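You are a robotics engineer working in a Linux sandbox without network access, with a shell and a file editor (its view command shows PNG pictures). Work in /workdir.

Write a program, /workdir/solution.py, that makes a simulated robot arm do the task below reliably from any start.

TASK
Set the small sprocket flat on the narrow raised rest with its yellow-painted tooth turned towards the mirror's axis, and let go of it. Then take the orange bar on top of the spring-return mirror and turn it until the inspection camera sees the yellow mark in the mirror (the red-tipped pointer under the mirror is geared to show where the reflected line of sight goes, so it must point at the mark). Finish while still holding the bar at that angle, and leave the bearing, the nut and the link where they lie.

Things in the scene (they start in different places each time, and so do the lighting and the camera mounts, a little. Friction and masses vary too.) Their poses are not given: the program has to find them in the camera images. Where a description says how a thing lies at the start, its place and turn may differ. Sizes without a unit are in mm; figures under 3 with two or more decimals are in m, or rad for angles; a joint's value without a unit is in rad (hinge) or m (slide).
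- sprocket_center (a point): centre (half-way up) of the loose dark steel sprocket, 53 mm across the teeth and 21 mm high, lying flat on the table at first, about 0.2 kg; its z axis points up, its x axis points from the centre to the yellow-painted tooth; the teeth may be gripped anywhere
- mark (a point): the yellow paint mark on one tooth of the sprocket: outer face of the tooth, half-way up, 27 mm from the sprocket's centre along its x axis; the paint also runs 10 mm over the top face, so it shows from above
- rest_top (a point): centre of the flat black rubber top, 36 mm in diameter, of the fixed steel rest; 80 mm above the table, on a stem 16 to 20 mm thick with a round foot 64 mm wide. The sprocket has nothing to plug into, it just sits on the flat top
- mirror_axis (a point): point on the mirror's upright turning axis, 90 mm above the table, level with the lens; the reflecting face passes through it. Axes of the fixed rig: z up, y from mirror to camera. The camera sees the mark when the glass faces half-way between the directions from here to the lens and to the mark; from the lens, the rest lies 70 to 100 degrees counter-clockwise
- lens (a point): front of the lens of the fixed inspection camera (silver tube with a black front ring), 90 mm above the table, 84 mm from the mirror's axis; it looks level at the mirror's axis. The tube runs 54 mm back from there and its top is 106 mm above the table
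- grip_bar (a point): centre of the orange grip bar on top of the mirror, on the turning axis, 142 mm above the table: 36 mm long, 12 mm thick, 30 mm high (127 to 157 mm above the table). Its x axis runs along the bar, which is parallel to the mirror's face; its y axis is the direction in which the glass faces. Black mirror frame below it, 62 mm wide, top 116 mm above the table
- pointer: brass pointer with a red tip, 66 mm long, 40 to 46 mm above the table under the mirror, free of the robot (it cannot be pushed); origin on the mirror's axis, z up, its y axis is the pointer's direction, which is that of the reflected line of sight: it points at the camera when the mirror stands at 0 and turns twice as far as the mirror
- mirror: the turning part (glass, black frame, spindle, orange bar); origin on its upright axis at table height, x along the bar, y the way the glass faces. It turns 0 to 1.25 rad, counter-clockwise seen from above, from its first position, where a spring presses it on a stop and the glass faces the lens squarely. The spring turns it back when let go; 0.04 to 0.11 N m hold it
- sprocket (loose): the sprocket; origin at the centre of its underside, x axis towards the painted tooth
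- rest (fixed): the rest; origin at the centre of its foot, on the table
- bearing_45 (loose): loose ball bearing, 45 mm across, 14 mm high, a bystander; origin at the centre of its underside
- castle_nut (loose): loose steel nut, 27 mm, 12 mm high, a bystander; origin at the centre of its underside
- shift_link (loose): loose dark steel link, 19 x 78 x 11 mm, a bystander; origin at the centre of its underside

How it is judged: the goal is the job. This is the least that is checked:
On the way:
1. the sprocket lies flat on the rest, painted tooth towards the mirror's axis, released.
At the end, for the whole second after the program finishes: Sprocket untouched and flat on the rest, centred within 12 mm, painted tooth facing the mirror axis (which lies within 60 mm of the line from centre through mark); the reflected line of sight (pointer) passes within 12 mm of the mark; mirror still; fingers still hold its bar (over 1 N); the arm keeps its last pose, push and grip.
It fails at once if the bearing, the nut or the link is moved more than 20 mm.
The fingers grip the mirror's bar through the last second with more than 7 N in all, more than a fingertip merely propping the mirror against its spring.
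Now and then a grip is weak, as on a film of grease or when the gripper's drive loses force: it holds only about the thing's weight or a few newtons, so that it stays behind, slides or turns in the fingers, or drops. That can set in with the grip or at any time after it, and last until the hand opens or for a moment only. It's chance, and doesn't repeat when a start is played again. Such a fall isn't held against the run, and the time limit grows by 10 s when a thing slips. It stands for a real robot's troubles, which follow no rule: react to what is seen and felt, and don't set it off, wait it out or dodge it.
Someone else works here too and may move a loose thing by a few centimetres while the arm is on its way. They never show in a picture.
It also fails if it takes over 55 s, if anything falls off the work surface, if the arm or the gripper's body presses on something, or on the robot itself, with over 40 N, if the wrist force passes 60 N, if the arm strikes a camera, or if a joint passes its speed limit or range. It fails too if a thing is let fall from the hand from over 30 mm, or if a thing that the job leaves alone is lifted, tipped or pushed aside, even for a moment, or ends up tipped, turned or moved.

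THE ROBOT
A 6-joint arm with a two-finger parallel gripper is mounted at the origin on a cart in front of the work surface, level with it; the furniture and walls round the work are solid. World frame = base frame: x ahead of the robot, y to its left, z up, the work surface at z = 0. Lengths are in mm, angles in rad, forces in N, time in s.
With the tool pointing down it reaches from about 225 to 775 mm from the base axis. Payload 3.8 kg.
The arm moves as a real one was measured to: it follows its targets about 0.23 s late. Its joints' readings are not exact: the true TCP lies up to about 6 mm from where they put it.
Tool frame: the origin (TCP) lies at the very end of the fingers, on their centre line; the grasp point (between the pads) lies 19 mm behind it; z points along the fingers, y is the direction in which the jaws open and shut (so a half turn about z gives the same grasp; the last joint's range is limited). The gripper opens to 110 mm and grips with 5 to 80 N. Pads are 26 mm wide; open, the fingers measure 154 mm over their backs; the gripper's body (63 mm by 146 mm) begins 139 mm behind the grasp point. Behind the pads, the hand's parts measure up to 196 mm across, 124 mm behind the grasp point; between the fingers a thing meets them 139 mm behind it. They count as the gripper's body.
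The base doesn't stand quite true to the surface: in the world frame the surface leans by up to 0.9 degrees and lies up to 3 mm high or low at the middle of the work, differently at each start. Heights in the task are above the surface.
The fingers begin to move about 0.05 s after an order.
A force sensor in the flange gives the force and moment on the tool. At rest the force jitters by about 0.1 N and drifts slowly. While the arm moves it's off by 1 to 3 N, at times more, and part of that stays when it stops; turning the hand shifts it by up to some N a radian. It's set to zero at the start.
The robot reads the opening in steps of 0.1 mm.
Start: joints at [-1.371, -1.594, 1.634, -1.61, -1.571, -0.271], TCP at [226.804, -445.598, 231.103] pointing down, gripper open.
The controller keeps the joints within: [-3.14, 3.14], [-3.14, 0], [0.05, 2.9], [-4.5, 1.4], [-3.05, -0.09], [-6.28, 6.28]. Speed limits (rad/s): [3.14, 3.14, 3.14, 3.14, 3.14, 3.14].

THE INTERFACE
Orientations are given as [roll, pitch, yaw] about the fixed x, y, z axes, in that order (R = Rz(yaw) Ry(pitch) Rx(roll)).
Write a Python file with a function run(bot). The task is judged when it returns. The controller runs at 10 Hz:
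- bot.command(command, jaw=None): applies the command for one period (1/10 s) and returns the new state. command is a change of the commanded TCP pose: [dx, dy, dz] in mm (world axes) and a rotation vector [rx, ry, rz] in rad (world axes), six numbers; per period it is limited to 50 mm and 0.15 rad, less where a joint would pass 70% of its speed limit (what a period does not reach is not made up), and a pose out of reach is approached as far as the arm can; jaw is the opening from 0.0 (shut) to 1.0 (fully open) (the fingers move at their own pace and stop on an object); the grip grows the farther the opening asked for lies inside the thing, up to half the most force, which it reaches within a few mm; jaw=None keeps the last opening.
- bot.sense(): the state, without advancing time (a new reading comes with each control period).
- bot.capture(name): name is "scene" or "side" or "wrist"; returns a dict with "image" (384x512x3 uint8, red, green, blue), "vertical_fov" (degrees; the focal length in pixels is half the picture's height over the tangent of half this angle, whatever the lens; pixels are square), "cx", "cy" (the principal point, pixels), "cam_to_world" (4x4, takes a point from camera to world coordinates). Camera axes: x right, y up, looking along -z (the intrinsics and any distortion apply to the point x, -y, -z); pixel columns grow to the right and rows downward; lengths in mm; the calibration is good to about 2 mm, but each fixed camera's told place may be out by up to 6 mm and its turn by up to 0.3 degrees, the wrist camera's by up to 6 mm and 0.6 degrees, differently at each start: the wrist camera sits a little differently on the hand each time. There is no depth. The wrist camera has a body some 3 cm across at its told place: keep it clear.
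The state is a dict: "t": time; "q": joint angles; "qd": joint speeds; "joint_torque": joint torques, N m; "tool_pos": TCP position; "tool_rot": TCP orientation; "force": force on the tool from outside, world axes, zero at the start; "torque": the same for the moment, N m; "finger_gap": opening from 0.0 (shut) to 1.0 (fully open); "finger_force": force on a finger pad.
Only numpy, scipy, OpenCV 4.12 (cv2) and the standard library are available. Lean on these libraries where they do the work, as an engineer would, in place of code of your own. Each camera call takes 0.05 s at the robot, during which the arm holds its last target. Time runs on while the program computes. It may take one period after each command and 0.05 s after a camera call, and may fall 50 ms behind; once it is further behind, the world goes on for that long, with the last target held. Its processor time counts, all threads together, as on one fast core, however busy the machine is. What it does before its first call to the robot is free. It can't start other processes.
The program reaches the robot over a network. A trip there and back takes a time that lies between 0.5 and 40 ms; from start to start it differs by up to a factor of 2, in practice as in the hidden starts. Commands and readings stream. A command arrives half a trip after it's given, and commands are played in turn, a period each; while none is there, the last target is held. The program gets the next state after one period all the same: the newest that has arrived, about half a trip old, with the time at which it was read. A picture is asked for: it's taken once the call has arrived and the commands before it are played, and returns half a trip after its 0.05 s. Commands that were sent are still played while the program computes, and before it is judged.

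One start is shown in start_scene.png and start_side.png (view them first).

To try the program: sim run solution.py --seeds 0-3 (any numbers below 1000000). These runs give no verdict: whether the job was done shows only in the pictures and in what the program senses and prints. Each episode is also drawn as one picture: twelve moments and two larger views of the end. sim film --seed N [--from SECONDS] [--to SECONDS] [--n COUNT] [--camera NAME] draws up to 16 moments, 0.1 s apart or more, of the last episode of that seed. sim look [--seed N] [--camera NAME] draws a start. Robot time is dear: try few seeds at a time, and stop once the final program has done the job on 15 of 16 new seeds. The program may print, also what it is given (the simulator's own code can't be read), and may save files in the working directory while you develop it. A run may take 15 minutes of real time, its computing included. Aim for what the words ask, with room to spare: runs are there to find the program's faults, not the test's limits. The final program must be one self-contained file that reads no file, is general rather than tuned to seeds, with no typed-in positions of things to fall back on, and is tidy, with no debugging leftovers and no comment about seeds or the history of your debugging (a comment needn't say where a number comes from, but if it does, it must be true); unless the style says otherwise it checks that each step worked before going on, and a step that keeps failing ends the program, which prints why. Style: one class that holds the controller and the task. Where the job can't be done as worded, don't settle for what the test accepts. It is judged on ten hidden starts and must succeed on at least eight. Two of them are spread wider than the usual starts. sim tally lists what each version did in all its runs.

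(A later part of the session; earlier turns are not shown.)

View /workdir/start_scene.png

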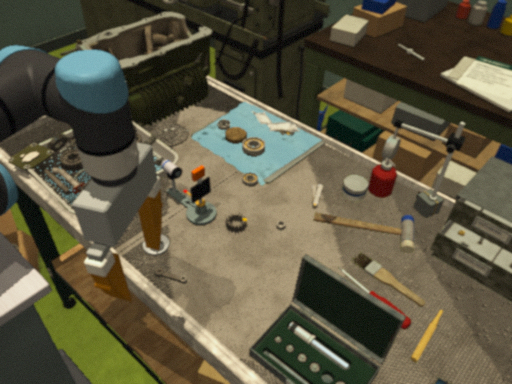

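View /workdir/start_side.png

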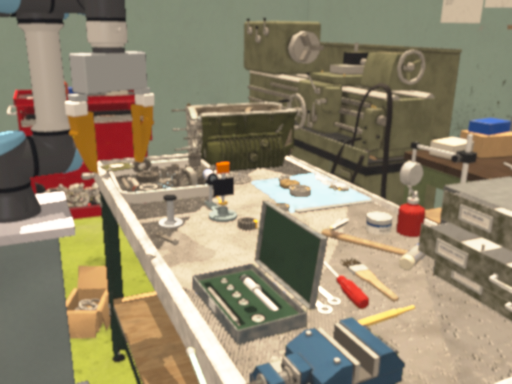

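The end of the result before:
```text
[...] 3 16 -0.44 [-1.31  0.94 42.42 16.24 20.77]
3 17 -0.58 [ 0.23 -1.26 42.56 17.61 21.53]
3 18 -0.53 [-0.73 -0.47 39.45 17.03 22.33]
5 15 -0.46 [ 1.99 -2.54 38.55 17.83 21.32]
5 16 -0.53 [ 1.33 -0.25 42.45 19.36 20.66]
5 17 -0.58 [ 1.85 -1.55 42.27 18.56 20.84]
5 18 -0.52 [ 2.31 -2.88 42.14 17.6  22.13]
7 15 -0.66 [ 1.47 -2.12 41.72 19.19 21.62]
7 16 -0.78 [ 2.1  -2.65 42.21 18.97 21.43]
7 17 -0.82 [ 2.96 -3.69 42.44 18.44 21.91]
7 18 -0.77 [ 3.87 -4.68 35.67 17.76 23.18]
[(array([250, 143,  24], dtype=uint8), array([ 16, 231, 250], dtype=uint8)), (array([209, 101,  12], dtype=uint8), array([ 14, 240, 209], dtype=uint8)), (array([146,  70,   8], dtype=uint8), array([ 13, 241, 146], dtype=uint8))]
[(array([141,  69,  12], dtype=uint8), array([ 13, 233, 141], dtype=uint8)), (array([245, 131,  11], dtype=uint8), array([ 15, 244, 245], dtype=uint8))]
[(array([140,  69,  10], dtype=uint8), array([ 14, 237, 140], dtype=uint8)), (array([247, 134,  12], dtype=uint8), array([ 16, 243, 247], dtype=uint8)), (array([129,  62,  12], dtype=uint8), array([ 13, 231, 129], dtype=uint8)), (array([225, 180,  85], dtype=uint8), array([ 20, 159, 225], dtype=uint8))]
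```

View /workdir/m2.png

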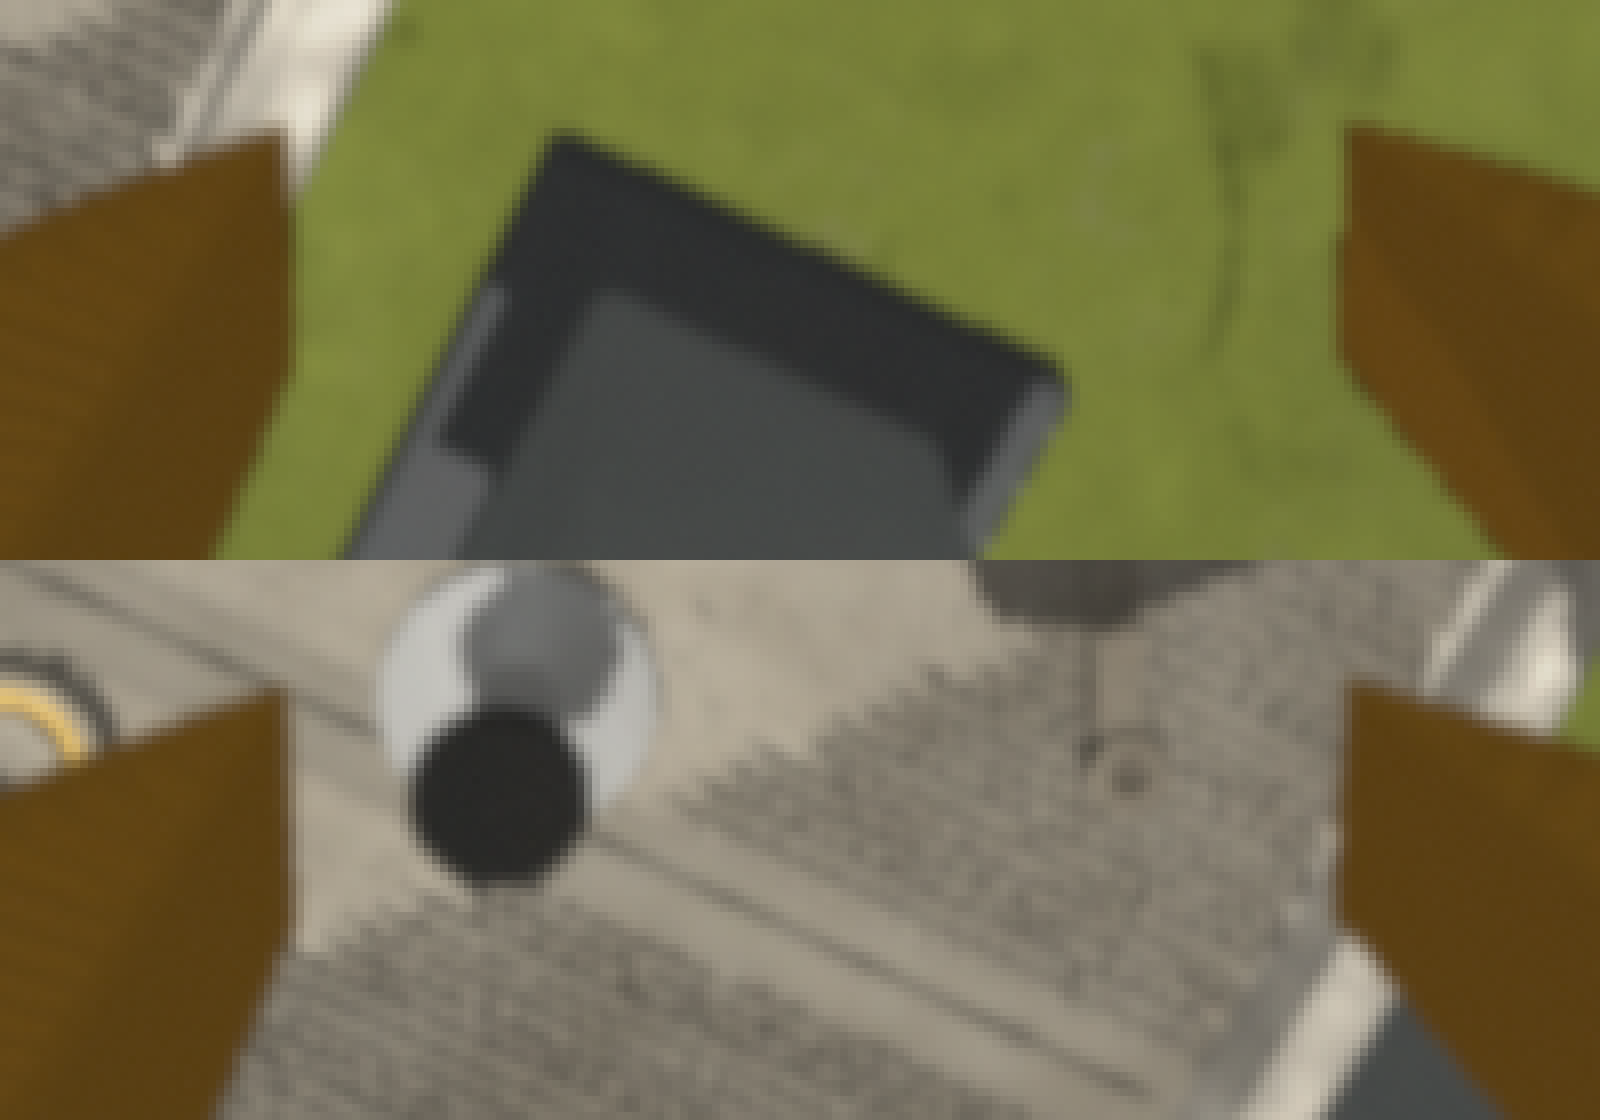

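```bash
cd /workdir; cat > solution.py <<'E'
"""Set the sprocket on the rest, then turn the mirror until the camera sees the yellow mark.

Everything is measured with the wrist camera, whose mount is calibrated on the way from the
fingertips and the fixed parts of the rig. The hand always points down, so its pose is a position
and a yaw. Units: mm, rad, N, s.
"""
from types import SimpleNamespace

import cv2
import numpy as np
from scipy.optimize import least_squares
from scipy.spatial.transform import Rotation

# Sprocket
SPROCKET_RADIUS, ROOT_RADIUS, BORE_RADIUS, SPROCKET_HEIGHT = 26.5, 21.8, 18.2, 21.0
TEETH = 17
MARK_RADIUS, PAINT_LENGTH = 27.0, 10.0
# Rig (heights above the table)
REST_RADIUS = 18.0
HEIGHTS = {"bar": 142.0, "tip": 43.0, "rest": 80.0}
POINTER_REACH = (48.0, 75.0)        # where the red tip may appear, from the mirror's axis
# Hand
STROKE, PAD_HALF_WIDTH = 110.0, 13.0
SPROCKET_OPENING, BAR_OPENING = 72.0, 34.0
SPROCKET_GRIP_HEIGHT = 5.0          # fingertips above the sprocket's underside
BAR_GRIP_HEIGHT = 127.0
SAFE_HEIGHT = 190.0                 # fingertips clear the whole rig
FIRM_GRIP = 15.0
# Motion, per control period
TRAVEL_STEP, TURN_STEP = 35.0, 0.14
# Hand poses (x, y, z, yaw) from which the camera overlooks the work surface
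VIEWPOINTS = ((490, -260, 300, 2.0), (500, -450, 300, 1.2), (600, -300, 300, 0.2),
              (420, -300, 300, 0.2))
# Paints: hue range (OpenCV units, red lies about 0), least saturation, least value
COLOURS = {"orange": (8, 20, 170, 70), "red": (-7, 6, 140, 60), "yellow": (20, 34, 165, 70)}
# Sprocket matching
SCALE = 2                           # pixels per mm in the plan views
PHASES = 7                          # templates per tooth pitch
LEAST_MATCH = 0.28


class MirrorInspection:
    """Controller and task. A step that keeps failing raises RuntimeError with the reason."""

    def __init__(self, bot):
        cv2.setNumThreads(1)
        self.outlines = [self.sprocket_outline(2 * np.pi * k / (TEETH * PHASES))
                         for k in range(PHASES)]
        self.bot = bot
        self.state = bot.sense()
        self.target = np.array(self.state["tool_pos"], float)
        self.yaw = self.start_yaw = float(self.state["tool_rot"][2])
        self.opening = STROKE
        self.mount = None               # told camera pose in the tool frame
        self.correction = np.zeros(7)   # of the camera: shift, rotation vector, radial distortion
        self.table = np.zeros(3)        # height under the mirror, slope in x, slope in y
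        self.points = {}                # fixed landmarks, named as in HEIGHTS
        self.sightings = []             # (view, landmark, pixel)
        self.fingertips = []            # (view, world point, pixel)
        self.overviews = []
        self.free_forces = []           # (yaw, force) read at rest, touching nothing

    def run(self):
        try:
            self.sight_fingertips()
            self.find_rig()
            sprocket = self.seat_sprocket()
            miss = self.aim_mirror(sprocket)
            print(f"Done: holding the bar, the pointer passes {abs(miss):.1f} mm from the mark.")
        except RuntimeError as reason:
            print(f"Stopped: {reason}.")

    # ---------------------------------------------------------------- geometry

    @staticmethod
    def heading(angle):
        """Level unit vector(s) at the given angle(s)."""
        return np.stack([np.cos(angle), np.sin(angle), np.zeros_like(angle)], -1)

    @staticmethod
    def bearing(vector):
        return np.arctan2(vector[..., 1], vector[..., 0])

    @staticmethod
    def span(vector):
        """Length seen from above."""
        return np.hypot(vector[..., 0], vector[..., 1])

    @staticmethod
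    def wrap(angle):
        return (angle + np.pi) % (2 * np.pi) - np.pi

    @staticmethod
    def turned(vector, angle):
        return Rotation.from_euler("z", angle).apply(vector)

    def above(self, point, height):
        """The point at the given height above the table, over `point`."""
        offset = point[:2] - self.points.get("bar", point)[:2]
        return np.array([point[0], point[1], height + self.table[0] + self.table[1:] @ offset])

    def bar_yaw(self):
        """Yaw that grips the bar at its stop, with the wrist camera on the side of the rest."""
        yaw = self.bearing(self.points["tip"] - self.points["bar"]) - np.pi / 2
        return self.start_yaw + self.wrap(yaw - self.start_yaw + 1.0) - 1.0

    def clearance(self, position, yaw):
        """Least level distance between the rig and the hand, opened round the sprocket."""
        bar, rest = self.points["bar"], self.points["rest"]
        to_lens = self.heading(self.bar_yaw() + np.pi / 2)
        posts = [(bar, 19, 157), (bar, 32, 116), (rest, REST_RADIUS, 80), (rest, 32, 8)]
        posts += [(bar + reach * to_lens, 17, 106) for reach in (90, 110, 130)]
        distances = [np.inf]
        for centre, radius, top in posts:
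            overlap = self.above(centre, top)[2] - position[2]
            seated = centre is rest and self.span(centre - position) < REST_RADIUS
            if overlap < -22 or seated:
                continue
            half = [np.interp(overlap, [110, 140], [SPROCKET_RADIUS, 32]),
                    np.interp(overlap, [0, 100, 120], [12, 24, 43]) + SPROCKET_OPENING / 2]
            outside = np.abs(self.turned(centre - position, -yaw)[:2]) - half
            distances.append(self.span(np.maximum(outside, 0)) - radius)
        return min(distances)

    # ------------------------------------------------------------------ motion

    def step(self, shift=(0.0, 0.0, 0.0), turn=0.0):
        self.target = self.target + shift
        self.yaw += turn
        self.state = self.bot.command([*shift, 0.0, 0.0, turn], self.opening / STROKE)

    @staticmethod
    def ramp(periods):
        """Shares of a move for each period: at most 1/periods, easing in and out."""
        cruise = max(int(np.ceil(periods)), 1)
        ease = min(cruise + 1, 4)
        return np.convolve(np.ones(cruise) / cruise, np.ones(ease) / ease)

    def move(self, position, yaw=None, pace=TRAVEL_STEP):
        shift = position - self.target
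        turn = 0.0 if yaw is None else yaw - self.yaw
        for share in self.ramp(max(np.linalg.norm(shift) / pace, abs(turn) / TURN_STEP)):
            self.step(shift * share, turn * share)

    def rise(self, height=SAFE_HEIGHT):
        goal = self.above(self.target, height)
        if goal[2] > self.target[2] + 3:
            self.move(goal)

    def settle(self):
        """Wait until the arm stands still, and take over its pose if it fell short."""
        for period in range(15):
            self.step()
            if period >= 2 and np.abs(self.state["qd"]).max() < 0.03:
                break
        if np.linalg.norm(self.state["tool_pos"] - self.target) > 5:
            self.target = np.array(self.state["tool_pos"], float)

    def gap(self):
        return self.state["finger_gap"] * STROKE

    def set_jaws(self, opening):
        """Order an opening and wait until the fingers stop."""
        self.opening = opening
        self.step()
        for _ in range(15):
            before = self.gap()
            self.step()
            if abs(self.gap() - before) < 0.25:
                break

    def lower(self, level, pace, limit):
        """Go down to `level`. If the upward force grows by `limit`, stop there and return True."""
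        unloaded = self.state["force"][2]
        for _ in range(int((self.target[2] - level) / pace) + 6):
            self.step((0.0, 0.0, max(level - self.target[2], -pace)))
            if self.state["force"][2] - unloaded > limit:
                self.step((0.0, 0.0, self.state["tool_pos"][2] - self.target[2]))
                return True
        return False

    def force_drift(self):
        """Reading expected of the free hand now: the sensor's offset turns with the hand."""
        def model(yaw):
            turn = Rotation.from_euler("z", yaw - self.start_yaw).as_matrix()
            return turn - np.eye(3)

        yaws, forces = zip(*self.free_forces)
        offset = np.linalg.lstsq(np.vstack([model(yaw) for yaw in yaws]), np.hstack(forces),
                                 rcond=1e-6)[0]
        return model(self.state["tool_rot"][2]) @ offset

    # ------------------------------------------------------------ camera model

    def look(self):
        """A wrist picture with its told camera pose and the mask of what the hand leaves free."""
        shot = self.bot.capture("wrist")
        image, pose = shot["image"], np.array(shot["cam_to_world"], float)
        if self.mount is None:
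            tool = np.eye(4)
            tool[:3, :3] = Rotation.from_euler("xyz", self.state["tool_rot"]).as_matrix()
            tool[:3, 3] = self.state["tool_pos"]
            self.mount = np.linalg.inv(tool) @ pose
        view = SimpleNamespace(
            image=image, pose=pose, tool=pose @ np.linalg.inv(self.mount),
            focal=image.shape[0] / 2 / np.tan(np.radians(shot["vertical_fov"]) / 2),
            principal=np.array([shot["cx"], shot["cy"]]), free=np.ones(image.shape[:2], np.uint8))
        inner = self.gap() / 2 - 1
        finger = np.array([(x * half, inner + y * thick, z) for x in (-1, 1) for y in (0, 1)
                           for half, thick, z in ((15, 8, 1), (17, 30, -110), (19, 45, -160))])
        body = np.array([(x, y, -158) for x in (-33, 0) for y in (-80, 80)])
        for part in (finger, finger * (1, -1, 1), body):
            corners = self.project(view, part @ view.tool[:3, :3].T + view.tool[:3, 3], False)
            cv2.fillConvexPoly(view.free, cv2.convexHull(np.round(corners).astype(np.int32)), 0)
        return view

    def camera(self, view):
        """Corrected position and rotation of the camera."""
        told = view.pose[:3, :3]
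        return (view.pose[:3, 3] + told @ self.correction[:3],
                told @ cv2.Rodrigues(self.correction[3:6])[0])

    def project(self, view, points, distort=True):
        origin, rotation = self.camera(view)
        local = (points - origin) @ rotation
        flat = local[..., :2] / local[..., 2:] * (-1, 1)
        if distort:
            flat = flat * (1 + self.correction[6] * (flat ** 2).sum(-1, keepdims=True))
        return view.principal + view.focal * flat

    def locate(self, view, pixel, level):
        """The point at world height `level` that shows at `pixel`."""
        origin, rotation = self.camera(view)
        flat = (pixel - view.principal) / view.focal
        flat = flat / (1 + self.correction[6] * flat @ flat)
        ray = rotation @ (flat[0], -flat[1], -1)
        return origin + ray * (level - origin[2]) / ray[2]

    def sample(self, view, points):
        """Brightness at a grid of world points, and which of them the camera sees."""
        pixels = self.project(view, points).astype(np.float32)
        brightness = cv2.cvtColor(view.image, cv2.COLOR_RGB2GRAY).astype(np.float32) + 5
        return (cv2.remap(brightness, pixels, None, cv2.INTER_LINEAR,
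                          borderMode=cv2.BORDER_REPLICATE),
                cv2.remap(view.free, pixels, None, cv2.INTER_NEAREST) > 0)

    @staticmethod
    def grid(centre, reach, scale):
        """Level square grid of points round `centre`, `scale` to the millimetre."""
        ticks = np.linspace(-reach, reach, int(2 * reach * scale) + 1)
        x, y = np.meshgrid(ticks, ticks)
        return np.dstack([x, y, np.zeros_like(x)]) + centre

    def calibrate(self):
        """Fit the camera correction, the table and the landmarks to all sightings."""
        names = list(self.points)
        spread = np.array([4, 4, 4, 0.007, 0.007, 0.007, 0.02, 4, 0.008, 0.008])

        def residuals(values):
            self.correction, self.table = values[:7].copy(), values[7:10].copy()
            self.points = dict(zip(names, values[10:].reshape(-1, 3).copy()))
            seen = self.fingertips + [(view, self.points[name], pixel)
                                      for view, name, pixel in self.sightings]
            return np.hstack(
                [values[:10] / spread]
                + [point[2] - self.above(point, HEIGHTS[name])[2]
                   for name, point in self.points.items()]
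                + [(self.project(view, point) - pixel) / 0.5 for view, point, pixel in seen])

        start = np.hstack([self.correction, self.table, *self.points.values()])
        scale = np.append(spread, np.full(3 * len(names), 4.0))
        residuals(least_squares(residuals, start, x_scale=scale, loss="soft_l1", f_scale=2.0,
                                ftol=1e-3, max_nfev=15).x)

    # --------------------------------------------------------------- detection

    def sight_fingertips(self):
        """Record the near corner of each fingertip, which ties the camera to the hand."""
        view = self.look()
        zoom, size = 4, 49
        redness = view.image[..., 0].astype(np.float32) - view.image[..., 1]
        for side in (-1, 1):
            corner = (view.tool @ (-PAD_HALF_WIDTH, side * self.gap() / 2, 0, 1))[:3]
            expected = self.project(view, corner)
            patch = cv2.getRectSubPix(redness, (size, size), tuple(expected))
            patch = cv2.resize(cv2.GaussianBlur(patch, (0, 0), 0.6), None, fx=zoom, fy=zoom)
            finger = patch > min(0.55 * np.percentile(patch, 95), 22)
            _, labels, stats, _ = cv2.connectedComponentsWithStats(finger.astype(np.uint8))
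            if len(stats) < 2:
                continue
            rows, columns = np.nonzero(labels == 1 + stats[1:, cv2.CC_STAT_AREA].argmax())
            best = np.argmax(side * columns - rows)
            offset = (np.array([columns[best], rows[best]]) + 0.5) / zoom - size / 2
            if np.abs(offset).max() < 17:
                blunting = np.array([side, -1]) * 0.5       # blur rounds the corner off
                self.fingertips.append((view, corner, expected + offset + blunting))

    def blobs(self, view, colour, level, least, most):
        """Wholly visible patches of a colour that, at height `level`, cover least..most mm^2."""
        low, high, saturation, value = COLOURS[colour]
        hsv = cv2.cvtColor(view.image, cv2.COLOR_RGB2HSV)
        mask = (((hsv[..., 0].astype(np.int16) - low) % 180 <= high - low) & (view.free > 0)
                & (hsv[..., 1] >= saturation) & (hsv[..., 2] >= value))
        count, labels, stats, centroids = cv2.connectedComponentsWithStats(mask.astype(np.uint8))
        cut = set(labels[mask & (cv2.erode(view.free, None, borderValue=0) == 0)])
        found = []
        for label in set(range(1, count)) - cut:
            point = self.locate(view, centroids[label], level)
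            depth = (view.pose[:3, 3] - point) @ view.pose[:3, 2]
            area = stats[label, cv2.CC_STAT_AREA] * (depth / view.focal) ** 2
            if least <= area <= most:
                found.append(SimpleNamespace(pixel=centroids[label], point=point, area=area))
        return found

    def red_tips(self, view, axis):
        """Red patches that lie a pointer's length from the mirror's axis."""
        return [blob for blob in self.blobs(view, "red", self.above(axis, HEIGHTS["tip"])[2], 35, 220)
                if POINTER_REACH[0] < self.span(blob.point - axis) < POINTER_REACH[1]]

    def paints(self, view, level):
        return self.blobs(view, "yellow", level, 35, 330)

    def see_mirror(self, view):
        """The orange bar and the pointer's tip, which are known by showing as a pair."""
        pairs = [{"bar": bar, "tip": tip}
                 for bar in self.blobs(view, "orange", HEIGHTS["bar"] + self.table[0], 300, 1700)
                 for tip in self.red_tips(view, bar.point)]
        return max(pairs, key=lambda pair: pair["bar"].area, default={})

    def see_rest(self, view):
        """The rest's top: a disc darker than all round it, in its sector of the rig."""
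        bar = self.points["bar"]
        middle = self.bar_yaw() + np.radians(90 + 85)
        if "rest" in self.points:
            plan = self.grid(self.points["rest"], 45, 1)
        else:
            plan = self.grid(self.above(bar + 160 * self.heading(middle), HEIGHTS["rest"]), 140, 1)
        brightness, seen = self.sample(view, plan)
        margin = 25
        disc = (self.span(self.grid(0, margin, 1)) > REST_RADIUS).astype(np.float32)
        score = np.pad(cv2.matchTemplate(np.log(brightness), disc, cv2.TM_CCOEFF), margin)
        score *= (seen & (self.span(plan - bar) > 70)
                  & (np.abs(self.wrap(self.bearing(plan - bar) - middle)) < np.radians(32)))
        centre = plan.reshape(-1, 3)[score.argmax()]

        rays = self.heading(np.linspace(0, 2 * np.pi, 48, endpoint=False))
        radii = np.arange(10, 27, 0.25)
        profiles, seen = self.sample(view, centre + rays[:, None] * radii[:, None])
        dark = np.median(profiles[:, 0])
        outside = profiles[:, np.searchsorted(radii, REST_RADIUS + 3.5)]
        usable = seen.all(1) & (outside > 1.3 * dark)
        if usable.mean() < 0.7:
            return {}
        edge = radii[(profiles > (dark + outside[:, None]) / 2).argmax(1)]
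        rim = (centre + rays * edge[:, None])[usable, :2]
        fit = least_squares(lambda circle: self.span(rim - circle[:2]) - circle[2],
                            [*centre[:2], REST_RADIUS], loss="soft_l1", f_scale=0.5)
        if abs(fit.x[2] - REST_RADIUS) > 2 or np.median(np.abs(fit.fun)) > 0.8:
            return {}
        point = np.append(fit.x[:2], centre[2])
        return {"rest": SimpleNamespace(point=point, pixel=self.project(view, point))}

    def sprocket_outline(self, angle):
        """The sprocket's top face as a soft mask."""
        plan = self.grid(0, 42, SCALE)
        radius = self.span(plan)
        phase = np.abs(self.wrap((self.bearing(plan) - angle) * TEETH)) / (2 * np.pi)
        rim = np.interp(phase, [0.08, 0.4], [SPROCKET_RADIUS, ROOT_RADIUS])
        return np.clip(np.minimum(rim - radius, radius - BORE_RADIUS) + 0.5, 0, 1).astype(np.float32)

    def parallax(self, view, top):
        """Shift and shrinkage with which the underside of a sprocket shows in its top's plane."""
        to_camera = self.camera(view)[0] - top
        shrink = SPROCKET_HEIGHT / (to_camera[2] + SPROCKET_HEIGHT)
        return to_camera * (shrink, shrink, 0), shrink

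    def paint_offset(self, view, top, angle):
        """From the top's centre to the middle of the visible paint, outer face included."""
        shift, _ = self.parallax(view, top)
        outward = self.heading(angle)
        face = np.maximum(outward @ shift, 0)[..., None]
        return ((PAINT_LENGTH * (MARK_RADIUS - PAINT_LENGTH / 2) * outward
                 + face * (MARK_RADIUS * outward + shift / 2)) / (PAINT_LENGTH + face))

    def match_sprocket(self, view, paint):
        """Best pose of a sprocket whose paint shows at the point `paint`.

        The top face can look just like the table, so the dark walls of the teeth and the bore
        are matched, as they appear from this camera position.
        """
        def blur(picture, millimetres):
            return cv2.GaussianBlur(picture, (0, 0), millimetres * SCALE)

        plan = self.grid(paint, 72, SCALE)
        brightness, seen = self.sample(view, plan)
        weight = (seen & (self.span(plan - paint) > 8)).astype(np.float32)
        darkness = -np.log(brightness)
        darkness = weight * (darkness - blur(darkness * weight, 4) / (blur(weight, 4) + 1e-4))

        shift, shrink = self.parallax(view, paint)
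        half = len(self.outlines[0]) // 2
        matches = []
        for top in self.outlines:
            solid = top
            for depth in np.linspace(0, 1, 8)[1:]:
                warp = np.column_stack([np.eye(2) * (1 - shrink * depth),
                                        (shift[:2] * SCALE + half * shrink) * depth])
                solid = np.maximum(solid, cv2.warpAffine(top, warp, top.shape))
            walls = blur(solid - top, 1) - blur(solid - top, 4)
            matches.append(cv2.matchTemplate(darkness, walls, cv2.TM_CCORR_NORMED).ravel())

        centres = plan[half:-half, half:-half].reshape(-1, 3)
        x, y = (centres - paint).T[:2].astype(np.float32)
        angles = np.linspace(0, 2 * np.pi, TEETH * PHASES, endpoint=False)
        offsets = self.paint_offset(view, paint, angles).astype(np.float32)
        scores = np.array([matches[k % PHASES] - 0.01 * ((x + dx) ** 2 + (y + dy) ** 2)
                           for k, (dx, dy, _) in enumerate(offsets)])
        turn, place = np.unravel_index(scores.argmax(), scores.shape)
        return SimpleNamespace(top=centres[place], angle=angles[turn], score=scores[turn, place])

    def see_sprocket(self, view, near=None):
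        """The sprocket lying flat on the table or on the rest, or None."""
        rest = self.points["rest"]
        fits = []
        for blob in self.paints(view, self.table[0] + SPROCKET_HEIGHT):
            for on_rest in (False, True):
                base = rest[2] if on_rest else self.above(blob.point, 0)[2]
                paint = self.locate(view, blob.pixel, base + SPROCKET_HEIGHT)
                if (self.span(paint) > 800 or (on_rest and self.span(paint - rest) > 45)
                        or (near is not None and self.span(paint - near) > 120)):
                    continue
                fit = self.match_sprocket(view, paint)
                fit.on_rest = on_rest
                if fit.score > LEAST_MATCH and on_rest == (self.span(fit.top - rest) < 20):
                    fits.append(fit)
        return max(fits, key=lambda fit: fit.score, default=None)

    def clutter(self, centre, yaws):
        """For each yaw, how much shows on the table where the fingers would come down.

        Edges count only as far as every recent overview has them, which drops the arm's shadow.
        """
        plan = self.grid(self.above(centre, 8), 80, 0.5)
        edges = np.full(plan.shape[:2], np.nan, np.float32)
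        for view in self.overviews[-3:]:
            brightness, seen = self.sample(view, plan)
            contrast = cv2.morphologyEx(cv2.GaussianBlur(np.log(brightness), (0, 0), 0.8),
                                        cv2.MORPH_GRADIENT, np.ones((5, 5), np.uint8))
            edges = np.fmin(edges, np.where(seen, contrast, np.nan))
        edges = np.clip(np.nan_to_num(edges) - 0.1, 0, 0.3).ravel() / 0.3
        shares = []
        for yaw in yaws:
            x, y, _ = np.abs(self.turned(plan.reshape(-1, 3) - centre, -yaw)).T
            shares.append(edges[(x < PAD_HALF_WIDTH + 7) & (y > 38) & (y < 62)].mean())
        return np.array(shares)

    # --------------------------------------------------------- finding the rig

    def survey(self):
        """Stand still, look, and refine the calibration with the landmarks in view."""
        self.settle()
        self.free_forces.append((self.yaw, self.state["force"]))
        view = self.look()
        self.overviews.append(view)
        self.record(view, self.see_mirror(view))
        if self.points:
            self.record(view, self.see_rest(view))
            self.calibrate()
        return view

    def record(self, view, landmarks):
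        for name, blob in landmarks.items():
            if self.span(blob.point - self.points.setdefault(name, blob.point)) < 30:
                self.sightings.append((view, name, blob.pixel))

    def survey_from(self, position, yaw):
        self.rise()
        self.move(np.array(position, float), yaw)
        return self.survey()

    def find_rig(self):
        for *position, yaw in VIEWPOINTS:
            self.survey_from(position, yaw)
            if self.points:
                yaw = self.bar_yaw()
                beside = self.points["bar"] - 25 * self.heading(yaw)
                self.survey_from(self.above(beside, SAFE_HEIGHT), yaw)
            if len(self.points) == len(HEIGHTS):
                return
        raise RuntimeError("the rest was not found" if self.points else "the mirror was not found")

    # ---------------------------------------------------- seating the sprocket

    def seat_sprocket(self):
        """Pick and place until the sprocket is seen to lie properly on the rest."""
        sprocket = self.find_sprocket(self.overviews[::-1])
        for _ in range(5):
            hold = self.pick(sprocket)
            if hold:
                self.place(hold)
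            self.set_jaws(SPROCKET_OPENING)
            self.rise(HEIGHTS["rest"] + 55)
            sprocket = self.find_sprocket([self.survey()])
            off_centre = self.span(sprocket.top - self.points["rest"])
            off_angle = abs(self.wrap(self.bearing(self.points["bar"] - sprocket.top) - sprocket.angle))
            if sprocket.on_rest:
                print(f"Sprocket on the rest: {off_centre:.1f} mm off centre, "
                      f"tooth {np.degrees(off_angle):.0f} degrees off the mirror's axis.")
                if off_centre < 6 and off_angle < np.radians(12):
                    return sprocket
        raise RuntimeError("the sprocket could not be seated on the rest")

    def find_sprocket(self, views):
        """Find it in the given views, or else from above the hand's place and the viewpoints."""
        for view in views:
            if sprocket := self.see_sprocket(view):
                return sprocket
        self.rise()
        self.opening = STROKE
        for *position, yaw in ((*self.above(self.target, 230), self.yaw), *VIEWPOINTS[::-1]):
            if sprocket := self.see_sprocket(self.survey_from(position, yaw)):
                return sprocket
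        raise RuntimeError("the sprocket was not found lying flat with its paint up")

    def placing_yaw(self, tooth):
        """Yaw that turns a tooth, held at angle `tooth` in the hand, to the mirror's axis."""
        yaw = self.bearing(self.points["bar"] - self.points["rest"]) - tooth
        return self.bar_yaw() + self.wrap(yaw - self.bar_yaw())

    def grasp_yaw(self, sprocket):
        """A yaw with room at both ends of the carry, keeping the paint away from the pads."""
        teeth = (np.arange(-8, 8) + 0.5) * np.pi / TEETH
        yaws = sprocket.angle - teeth
        grip = sprocket.top + (0, 0, SPROCKET_GRIP_HEIGHT - SPROCKET_HEIGHT)
        release = self.points["rest"] + (0, 0, SPROCKET_GRIP_HEIGHT)
        room = np.array([min(self.clearance(grip, yaw), self.clearance(release, self.placing_yaw(tooth)))
                         for yaw, tooth in zip(yaws, teeth)])
        cost = 0.3 * teeth ** 2 + (np.maximum(25 - room, 0) / 12) ** 2
        if not sprocket.on_rest:
            cost += 3 * self.clutter(sprocket.top, yaws)
        middle = np.clip(self.bar_yaw(), self.start_yaw - 2.2, self.start_yaw + 2.2)
        return middle + self.wrap(yaws[cost.argmin()] - middle)

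    def traverse(self, goal, yaw, least):
        """Go over `goal` at the lowest height, from `least` up, at which the way is clear."""
        shares = np.linspace(0, 1, 15)
        for height in (*np.arange(least, SAFE_HEIGHT, 28), SAFE_HEIGHT):
            start, end = self.above(self.target, height), self.above(goal, height)
            if all(self.clearance(start + share * (end - start),
                                  self.yaw + share * (yaw - self.yaw)) > 15 for share in shares):
                break
        self.rise(height)
        self.move(end, yaw)

    def approach(self, sprocket):
        """Hover just over the sprocket, following it if it has been moved. None if it is lost."""
        self.opening = SPROCKET_OPENING
        for _ in range(4):
            self.traverse(sprocket.top, self.grasp_yaw(sprocket),
                          np.clip(self.target[2], sprocket.top[2] + 30, 134))
            self.move(sprocket.top + (0, 0, 16), pace=25)
            self.settle()
            expected, sprocket = sprocket, self.see_sprocket(self.look(), sprocket.top)
            if sprocket is None or (self.span(sprocket.top - expected.top) < 8
                                    and abs(self.wrap(sprocket.angle - expected.angle)) < 0.2):
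                return sprocket
            print("The sprocket is not where it was: following it.")
        return None

    def paint_in_hand(self, view, level):
        """The paint on a sprocket between the fingers, at world height `level`, or None."""
        return max((blob for blob in self.paints(view, level)
                    if self.span(blob.point - view.tool[:3, 3]) < 38),
                   key=lambda blob: blob.area, default=None)

    def pick(self, sprocket):
        """Grip the sprocket and lift it a little. Returns how it lies in the hand, or None."""
        sprocket = self.approach(sprocket)
        if sprocket is None:
            print("Lost sight of the sprocket: looking again.")
            return None
        self.move(sprocket.top + (0, 0, 8))
        if self.lower(sprocket.top[2] - SPROCKET_HEIGHT + SPROCKET_GRIP_HEIGHT, 4.0, 7.0):
            self.move(self.target + (0, 0, 2))
            if self.target[2] > sprocket.top[2] - 9:
                print("The fingers met something on the way down: looking again.")
                return None
        self.set_jaws(2 * SPROCKET_RADIUS - 20)
        view = self.look()
        paint = self.paint_in_hand(view, sprocket.top[2])
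        if abs(self.gap() - 2 * SPROCKET_RADIUS) > 4 or self.state["finger_force"] < FIRM_GRIP:
            print("No firm grip on the sprocket: gripping again.")
            return None
        if paint:
            sprocket.top = paint.point - self.paint_offset(view, paint.point, sprocket.angle)
        hold = SimpleNamespace(origin=self.target.copy(), yaw=self.yaw, paint=paint,
                               tooth=self.wrap(sprocket.angle - self.yaw),
                               ahead=(sprocket.top - self.target) @ self.heading(self.yaw),
                               depth=sprocket.top[2] - self.target[2])
        self.move(self.target + (0, 0, 20), pace=10)
        self.settle()
        if self.slippage(hold) > 2.5:
            print("The sprocket slipped on lifting: gripping again.")
            if self.holding():
                self.lower(hold.origin[2], 2.0, 4.0)
            return None
        return hold

    def holding(self):
        return self.gap() > 2 * SPROCKET_RADIUS - 12

    def slippage(self, hold):
        """How many pixels the paint has moved in the hand since the grip; infinite if it is gone."""
        if not self.holding():
            return np.inf
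        if hold.paint is None:
            return 0.0
        view = self.look()
        paint = self.paint_in_hand(view, view.tool[2, 3] + hold.depth)
        return np.linalg.norm(paint.pixel - hold.paint.pixel) if paint else np.inf

    def place(self, hold):
        """Set the held sprocket down on the rest, or back where it was if it has slipped badly."""
        yaw = self.placing_yaw(hold.tooth)
        goal = (self.points["rest"] - hold.ahead * self.heading(yaw)
                + (0, 0, SPROCKET_HEIGHT - hold.depth))
        self.traverse(goal, yaw, HEIGHTS["rest"] + 30)
        self.settle()
        slip = self.slippage(hold)
        if not self.holding():
            print("The sprocket dropped out of the hand: looking for it.")
            return
        if slip > 8:
            print("The sprocket has turned in the hand: setting it back.")
            goal = hold.origin
            self.traverse(goal, hold.yaw, HEIGHTS["rest"] + 45)
            self.move(goal + (0, 0, 30))
            self.settle()
        elif slip > 2.5:
            print("The sprocket has slid in the hand: feeling for the rest from higher up.")
        else:
            self.move(goal + (0, 0, 8), pace=8)
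        if not self.lower(goal[2] - 9, 1.3, 3.5):
            print("No support felt under the sprocket.")
        self.step()

    # ------------------------------------------------------- aiming the mirror

    def yield_step(self, zero, turn=0.0):
        """One period in which the hand gives way to the force from the mirror's bearing."""
        load = self.state["force"] - self.force_drift() - zero
        excess = load - np.clip(load, -2.5, 2.5)
        self.step(np.clip(0.02 * excess, -0.5, 0.5), turn)

    def holding_bar(self):
        return self.state["finger_force"] > FIRM_GRIP and 10 < self.gap() < 14

    def grip_bar(self):
        """Close gradually, so that the hand centres itself. Returns the force reading's zero."""
        self.move(self.above(self.points["bar"], BAR_GRIP_HEIGHT), self.bar_yaw())
        self.opening = 19.0
        self.settle()
        zero = self.state["force"] - self.force_drift()
        for self.opening in (17.0, 15.5, 14.0, 13.0, 12.0, 11.0, 10.0, 8.0, 5.0, 0.0, 0.0):
            self.yield_step(zero)
        return zero

    def turn_bar(self, yaw, zero):
        turn = yaw - self.yaw
        for share in (*self.ramp(abs(turn) / 0.07), 0, 0, 0, 0, 0):
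            self.yield_step(zero, turn * share)

    def pointer_error(self, mark):
        """Angle from the pointer to the mark about the mirror's axis; None if it is not seen."""
        axis = self.points["bar"]
        return min((self.wrap(self.bearing(mark - axis) - self.bearing(tip.point - axis))
                    for tip in self.red_tips(self.look(), axis)), key=abs, default=None)

    def straddle_bar(self, sprocket):
        """Bring the open fingers down round the bar. Returns the mark's place as last seen."""
        for _ in range(3):
            view = self.survey_from(self.above(self.points["bar"], SAFE_HEIGHT - 10), self.bar_yaw())
            sprocket = self.see_sprocket(view, sprocket.top) or sprocket
            if not sprocket.on_rest:
                raise RuntimeError("the sprocket has come off the rest")
            self.opening = BAR_OPENING
            self.move(self.above(self.points["bar"], 165), self.bar_yaw())
            if not self.lower(self.above(self.points["bar"], BAR_GRIP_HEIGHT)[2], 6.0, 8.0):
                return sprocket.top + MARK_RADIUS * self.heading(sprocket.angle)
        raise RuntimeError("the fingers keep meeting something on the way down to the bar")

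    def aim_mirror(self, sprocket):
        """Turn the bar until the pointer is seen to point at the mark. Returns the miss in mm."""
        mark = self.straddle_bar(sprocket)
        to_mark = mark - self.points["bar"]
        home = self.bar_yaw()
        for _ in range(4):
            zero = self.grip_bar()
            error = self.wrap(self.bearing(to_mark) - home - np.pi / 2)
            for _ in range(5):
                if error is None or not self.holding_bar():
                    break
                self.turn_bar(np.clip(self.yaw + error / 2, home, home + 1.15), zero)
                error = self.pointer_error(mark)
                self.step()
                if error is not None and abs(error) * self.span(to_mark) < 3 and self.holding_bar():
                    return error * self.span(to_mark)
            print("The pointer is not seen on the mark: starting again." if self.holding_bar()
                  else "No firm grip on the bar: gripping again.")
            self.turn_bar(home, zero)
            self.set_jaws(BAR_OPENING)
        raise RuntimeError("the mirror could not be held with its pointer on the mark")


def run(bot):
    MirrorInspection(bot).run()
E
cat > devtail.py <<'E'

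import pickle,os,time,traceback
np.set_printoptions(precision=2,suppress=True,linewidth=200)
class Log:
    def __init__(s,b): s.b=b;s.S=[];s.C=[]
    def sense(s): return s.b.sense()
    def command(s,c,j=None):
        r=s.b.command(c,j);s.S.append((dict(r),s.m.target.copy(),s.m.yaw,j));return r
    def capture(s,n):
        c=s.b.capture(n);s.C.append((c,s.m.state,s.m.correction.copy(),s.m.table.copy(),dict(s.m.points)));return c
def run(bot):
    l=Log(bot);m=MirrorInspection(l);l.m=m
    def tr(n,f):
        o=getattr(m,n)
        def w(*a,**k):
            r=o(*a,**k);print(f"{m.state['t']:.1f}",n,f(r,a));return r
        setattr(m,n,w)
    tr('calibrate',lambda r,a:f"{m.correction*[1,1,1,57,57,57,1]} {m.table*[1,57,57]} {np.hstack(list(m.points.values()))} n={len(m.sightings)}+{len(m.fingertips)} max={max(np.abs(m.project(v,m.points[n])-p).max() for v,n,p in m.sightings):.2f}")
    tr('match_sprocket',lambda r,a:f"{r.top} {r.angle:.2f} {r.score:.2f}")
    tr('slippage',lambda r,a:f"{r:.2f} gap {m.gap():.1f} ff {m.state['finger_force']:.1f} tooth {a[0].tooth:.2f} ahead {a[0].ahead:.1f}")
    tr('lower',lambda r,a:f"{r} {m.target[2]-a[0]:.1f}")
    tr('pointer_error',lambda r,a:f"{r} {m.target-m.points['bar']} {m.state['force']-m.force_drift()} ff {m.state['finger_force']:.1f} gap {m.gap():.1f}")
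    try: m.run()
    except Exception: print(traceback.format_exc())
    n='d/r%d.pkl'%(int(l.C[0][0]['image'].sum())%100000);print(n)
    pickle.dump((l.S,l.C),open(n,'wb'))
E
cat solution.py devtail.py > dev.py; sim run dev.py --seeds 0
```

```text
seed 0: ran (32.18 s, 0.09 s of it while the program computed)
  peaks (forces smoothed over 0.04 s; joint_speed as a share of its limit): {'wrist_N': 9.19, 'joint_speed': 0.47}
  printed:
    1.8 calibrate [-1.27  3.39 -4.28  0.13  0.08  0.07  0.  ] [ 0. -0.  0.] [ 622.08 -303.    142.    640.64 -242.21   43.    495.13 -224.22   80.  ] n=3+2 max=0.00
    4.3 calibrate [-3.24  2.93 -4.56  0.27 -0.45 -0.06  0.  ] [ 0.73 -0.   -0.  ] [ 620.38 -304.39  142.79  637.96 -244.3    43.7   493.43 -225.81   80.72] n=6+2 max=0.23
    4.3 match_sprocket [ 580.34 -397.2    21.74] 2.11 0.44
    4.3 match_sprocket [ 651.45 -294.98   21.73] 3.12 0.09
    7.6 match_sprocket [ 577.8  -397.     21.74] 2.11 0.50
    8.9 lower True 1.0
    No firm grip on the sprocket: gripping again.
    11.1 calibrate [-3.24  2.93 -4.56  0.27 -0.45 -0.06  0.  ] [ 0.73 -0.   -0.  ] [ 620.38 -304.39  142.8   637.96 -244.3    43.71  493.43 -225.81   80.73] n=6+2 max=0.23
    11.1 match_sprocket [ 577.09 -397.36   21.74] 2.11 0.63
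    12.5 match_sprocket [ 576.9  -396.87   21.74] 2.11 0.51
    13.8 lower True 1.0
    No firm grip on the sprocket: gripping again.
    16.0 calibrate [-3.24  2.93 -4.56  0.27 -0.45 -0.06  0.  ] [ 0.73 -0.   -0.  ] [ 620.38 -304.39  142.8   637.96 -244.3    43.71  493.43 -225.81   80.73] n=6+2 max=0.23
    16.0 match_sprocket [ 576.26 -397.13   21.74] 2.11 0.64
    17.5 match_sprocket [ 575.83 -396.79   21.74] 2.11 0.48
    18.9 lower True 1.0
    No firm grip on the sprocket: gripping again.
    21.1 calibrate [-3.24  2.93 -4.56  0.27 -0.45 -0.06  0.  ] [ 0.73 -0.   -0.  ] [ 620.38 -304.39  142.8   637.96 -244.3    43.71  493.43 -225.81   80.73] n=6+2 max=0.23
    21.1 match_sprocket [ 575.22 -397.27   21.74] 2.11 0.64
    22.4 match_sprocket [ 574.92 -396.73   21.74] 2.11 0.50
    23.8 lower True 1.0
    No firm grip on the sprocket: gripping again.
    25.9 calibrate [-3.24  2.93 -4.56  0.27 -0.45 -0.06  0.  ] [ 0.73 -0.   -0.  ] [ 620.38 -304.39  142.8   637.96 -244.3    43.71  493.43 -225.81   80.73] n=6+2 max=0.23
    25.9 match_sprocket [ 574.31 -397.21   21.74] 2.11 0.65
    27.3 match_sprocket [ 573.89 -396.64   21.74] 2.11 0.48
    28.7 lower True 1.0
    No firm grip on the sprocket: gripping again.
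    30.8 calibrate [-3.24  2.93 -4.56  0.27 -0.45 -0.06  0.  ] [ 0.73 -0.   -0.  ] [ 620.38 -304.39  142.8   637.96 -244.3    43.71  493.43 -225.81   80.73] n=6+2 max=0.23
    30.8 match_sprocket [ 573.29 -397.12   21.74] 2.11 0.64
    Stopped: the sprocket could not be seated on the rest.
    d/r47695.pkl
seed 0 drawn, picture: /workdir/pics/film_3_0.png
1 run
```

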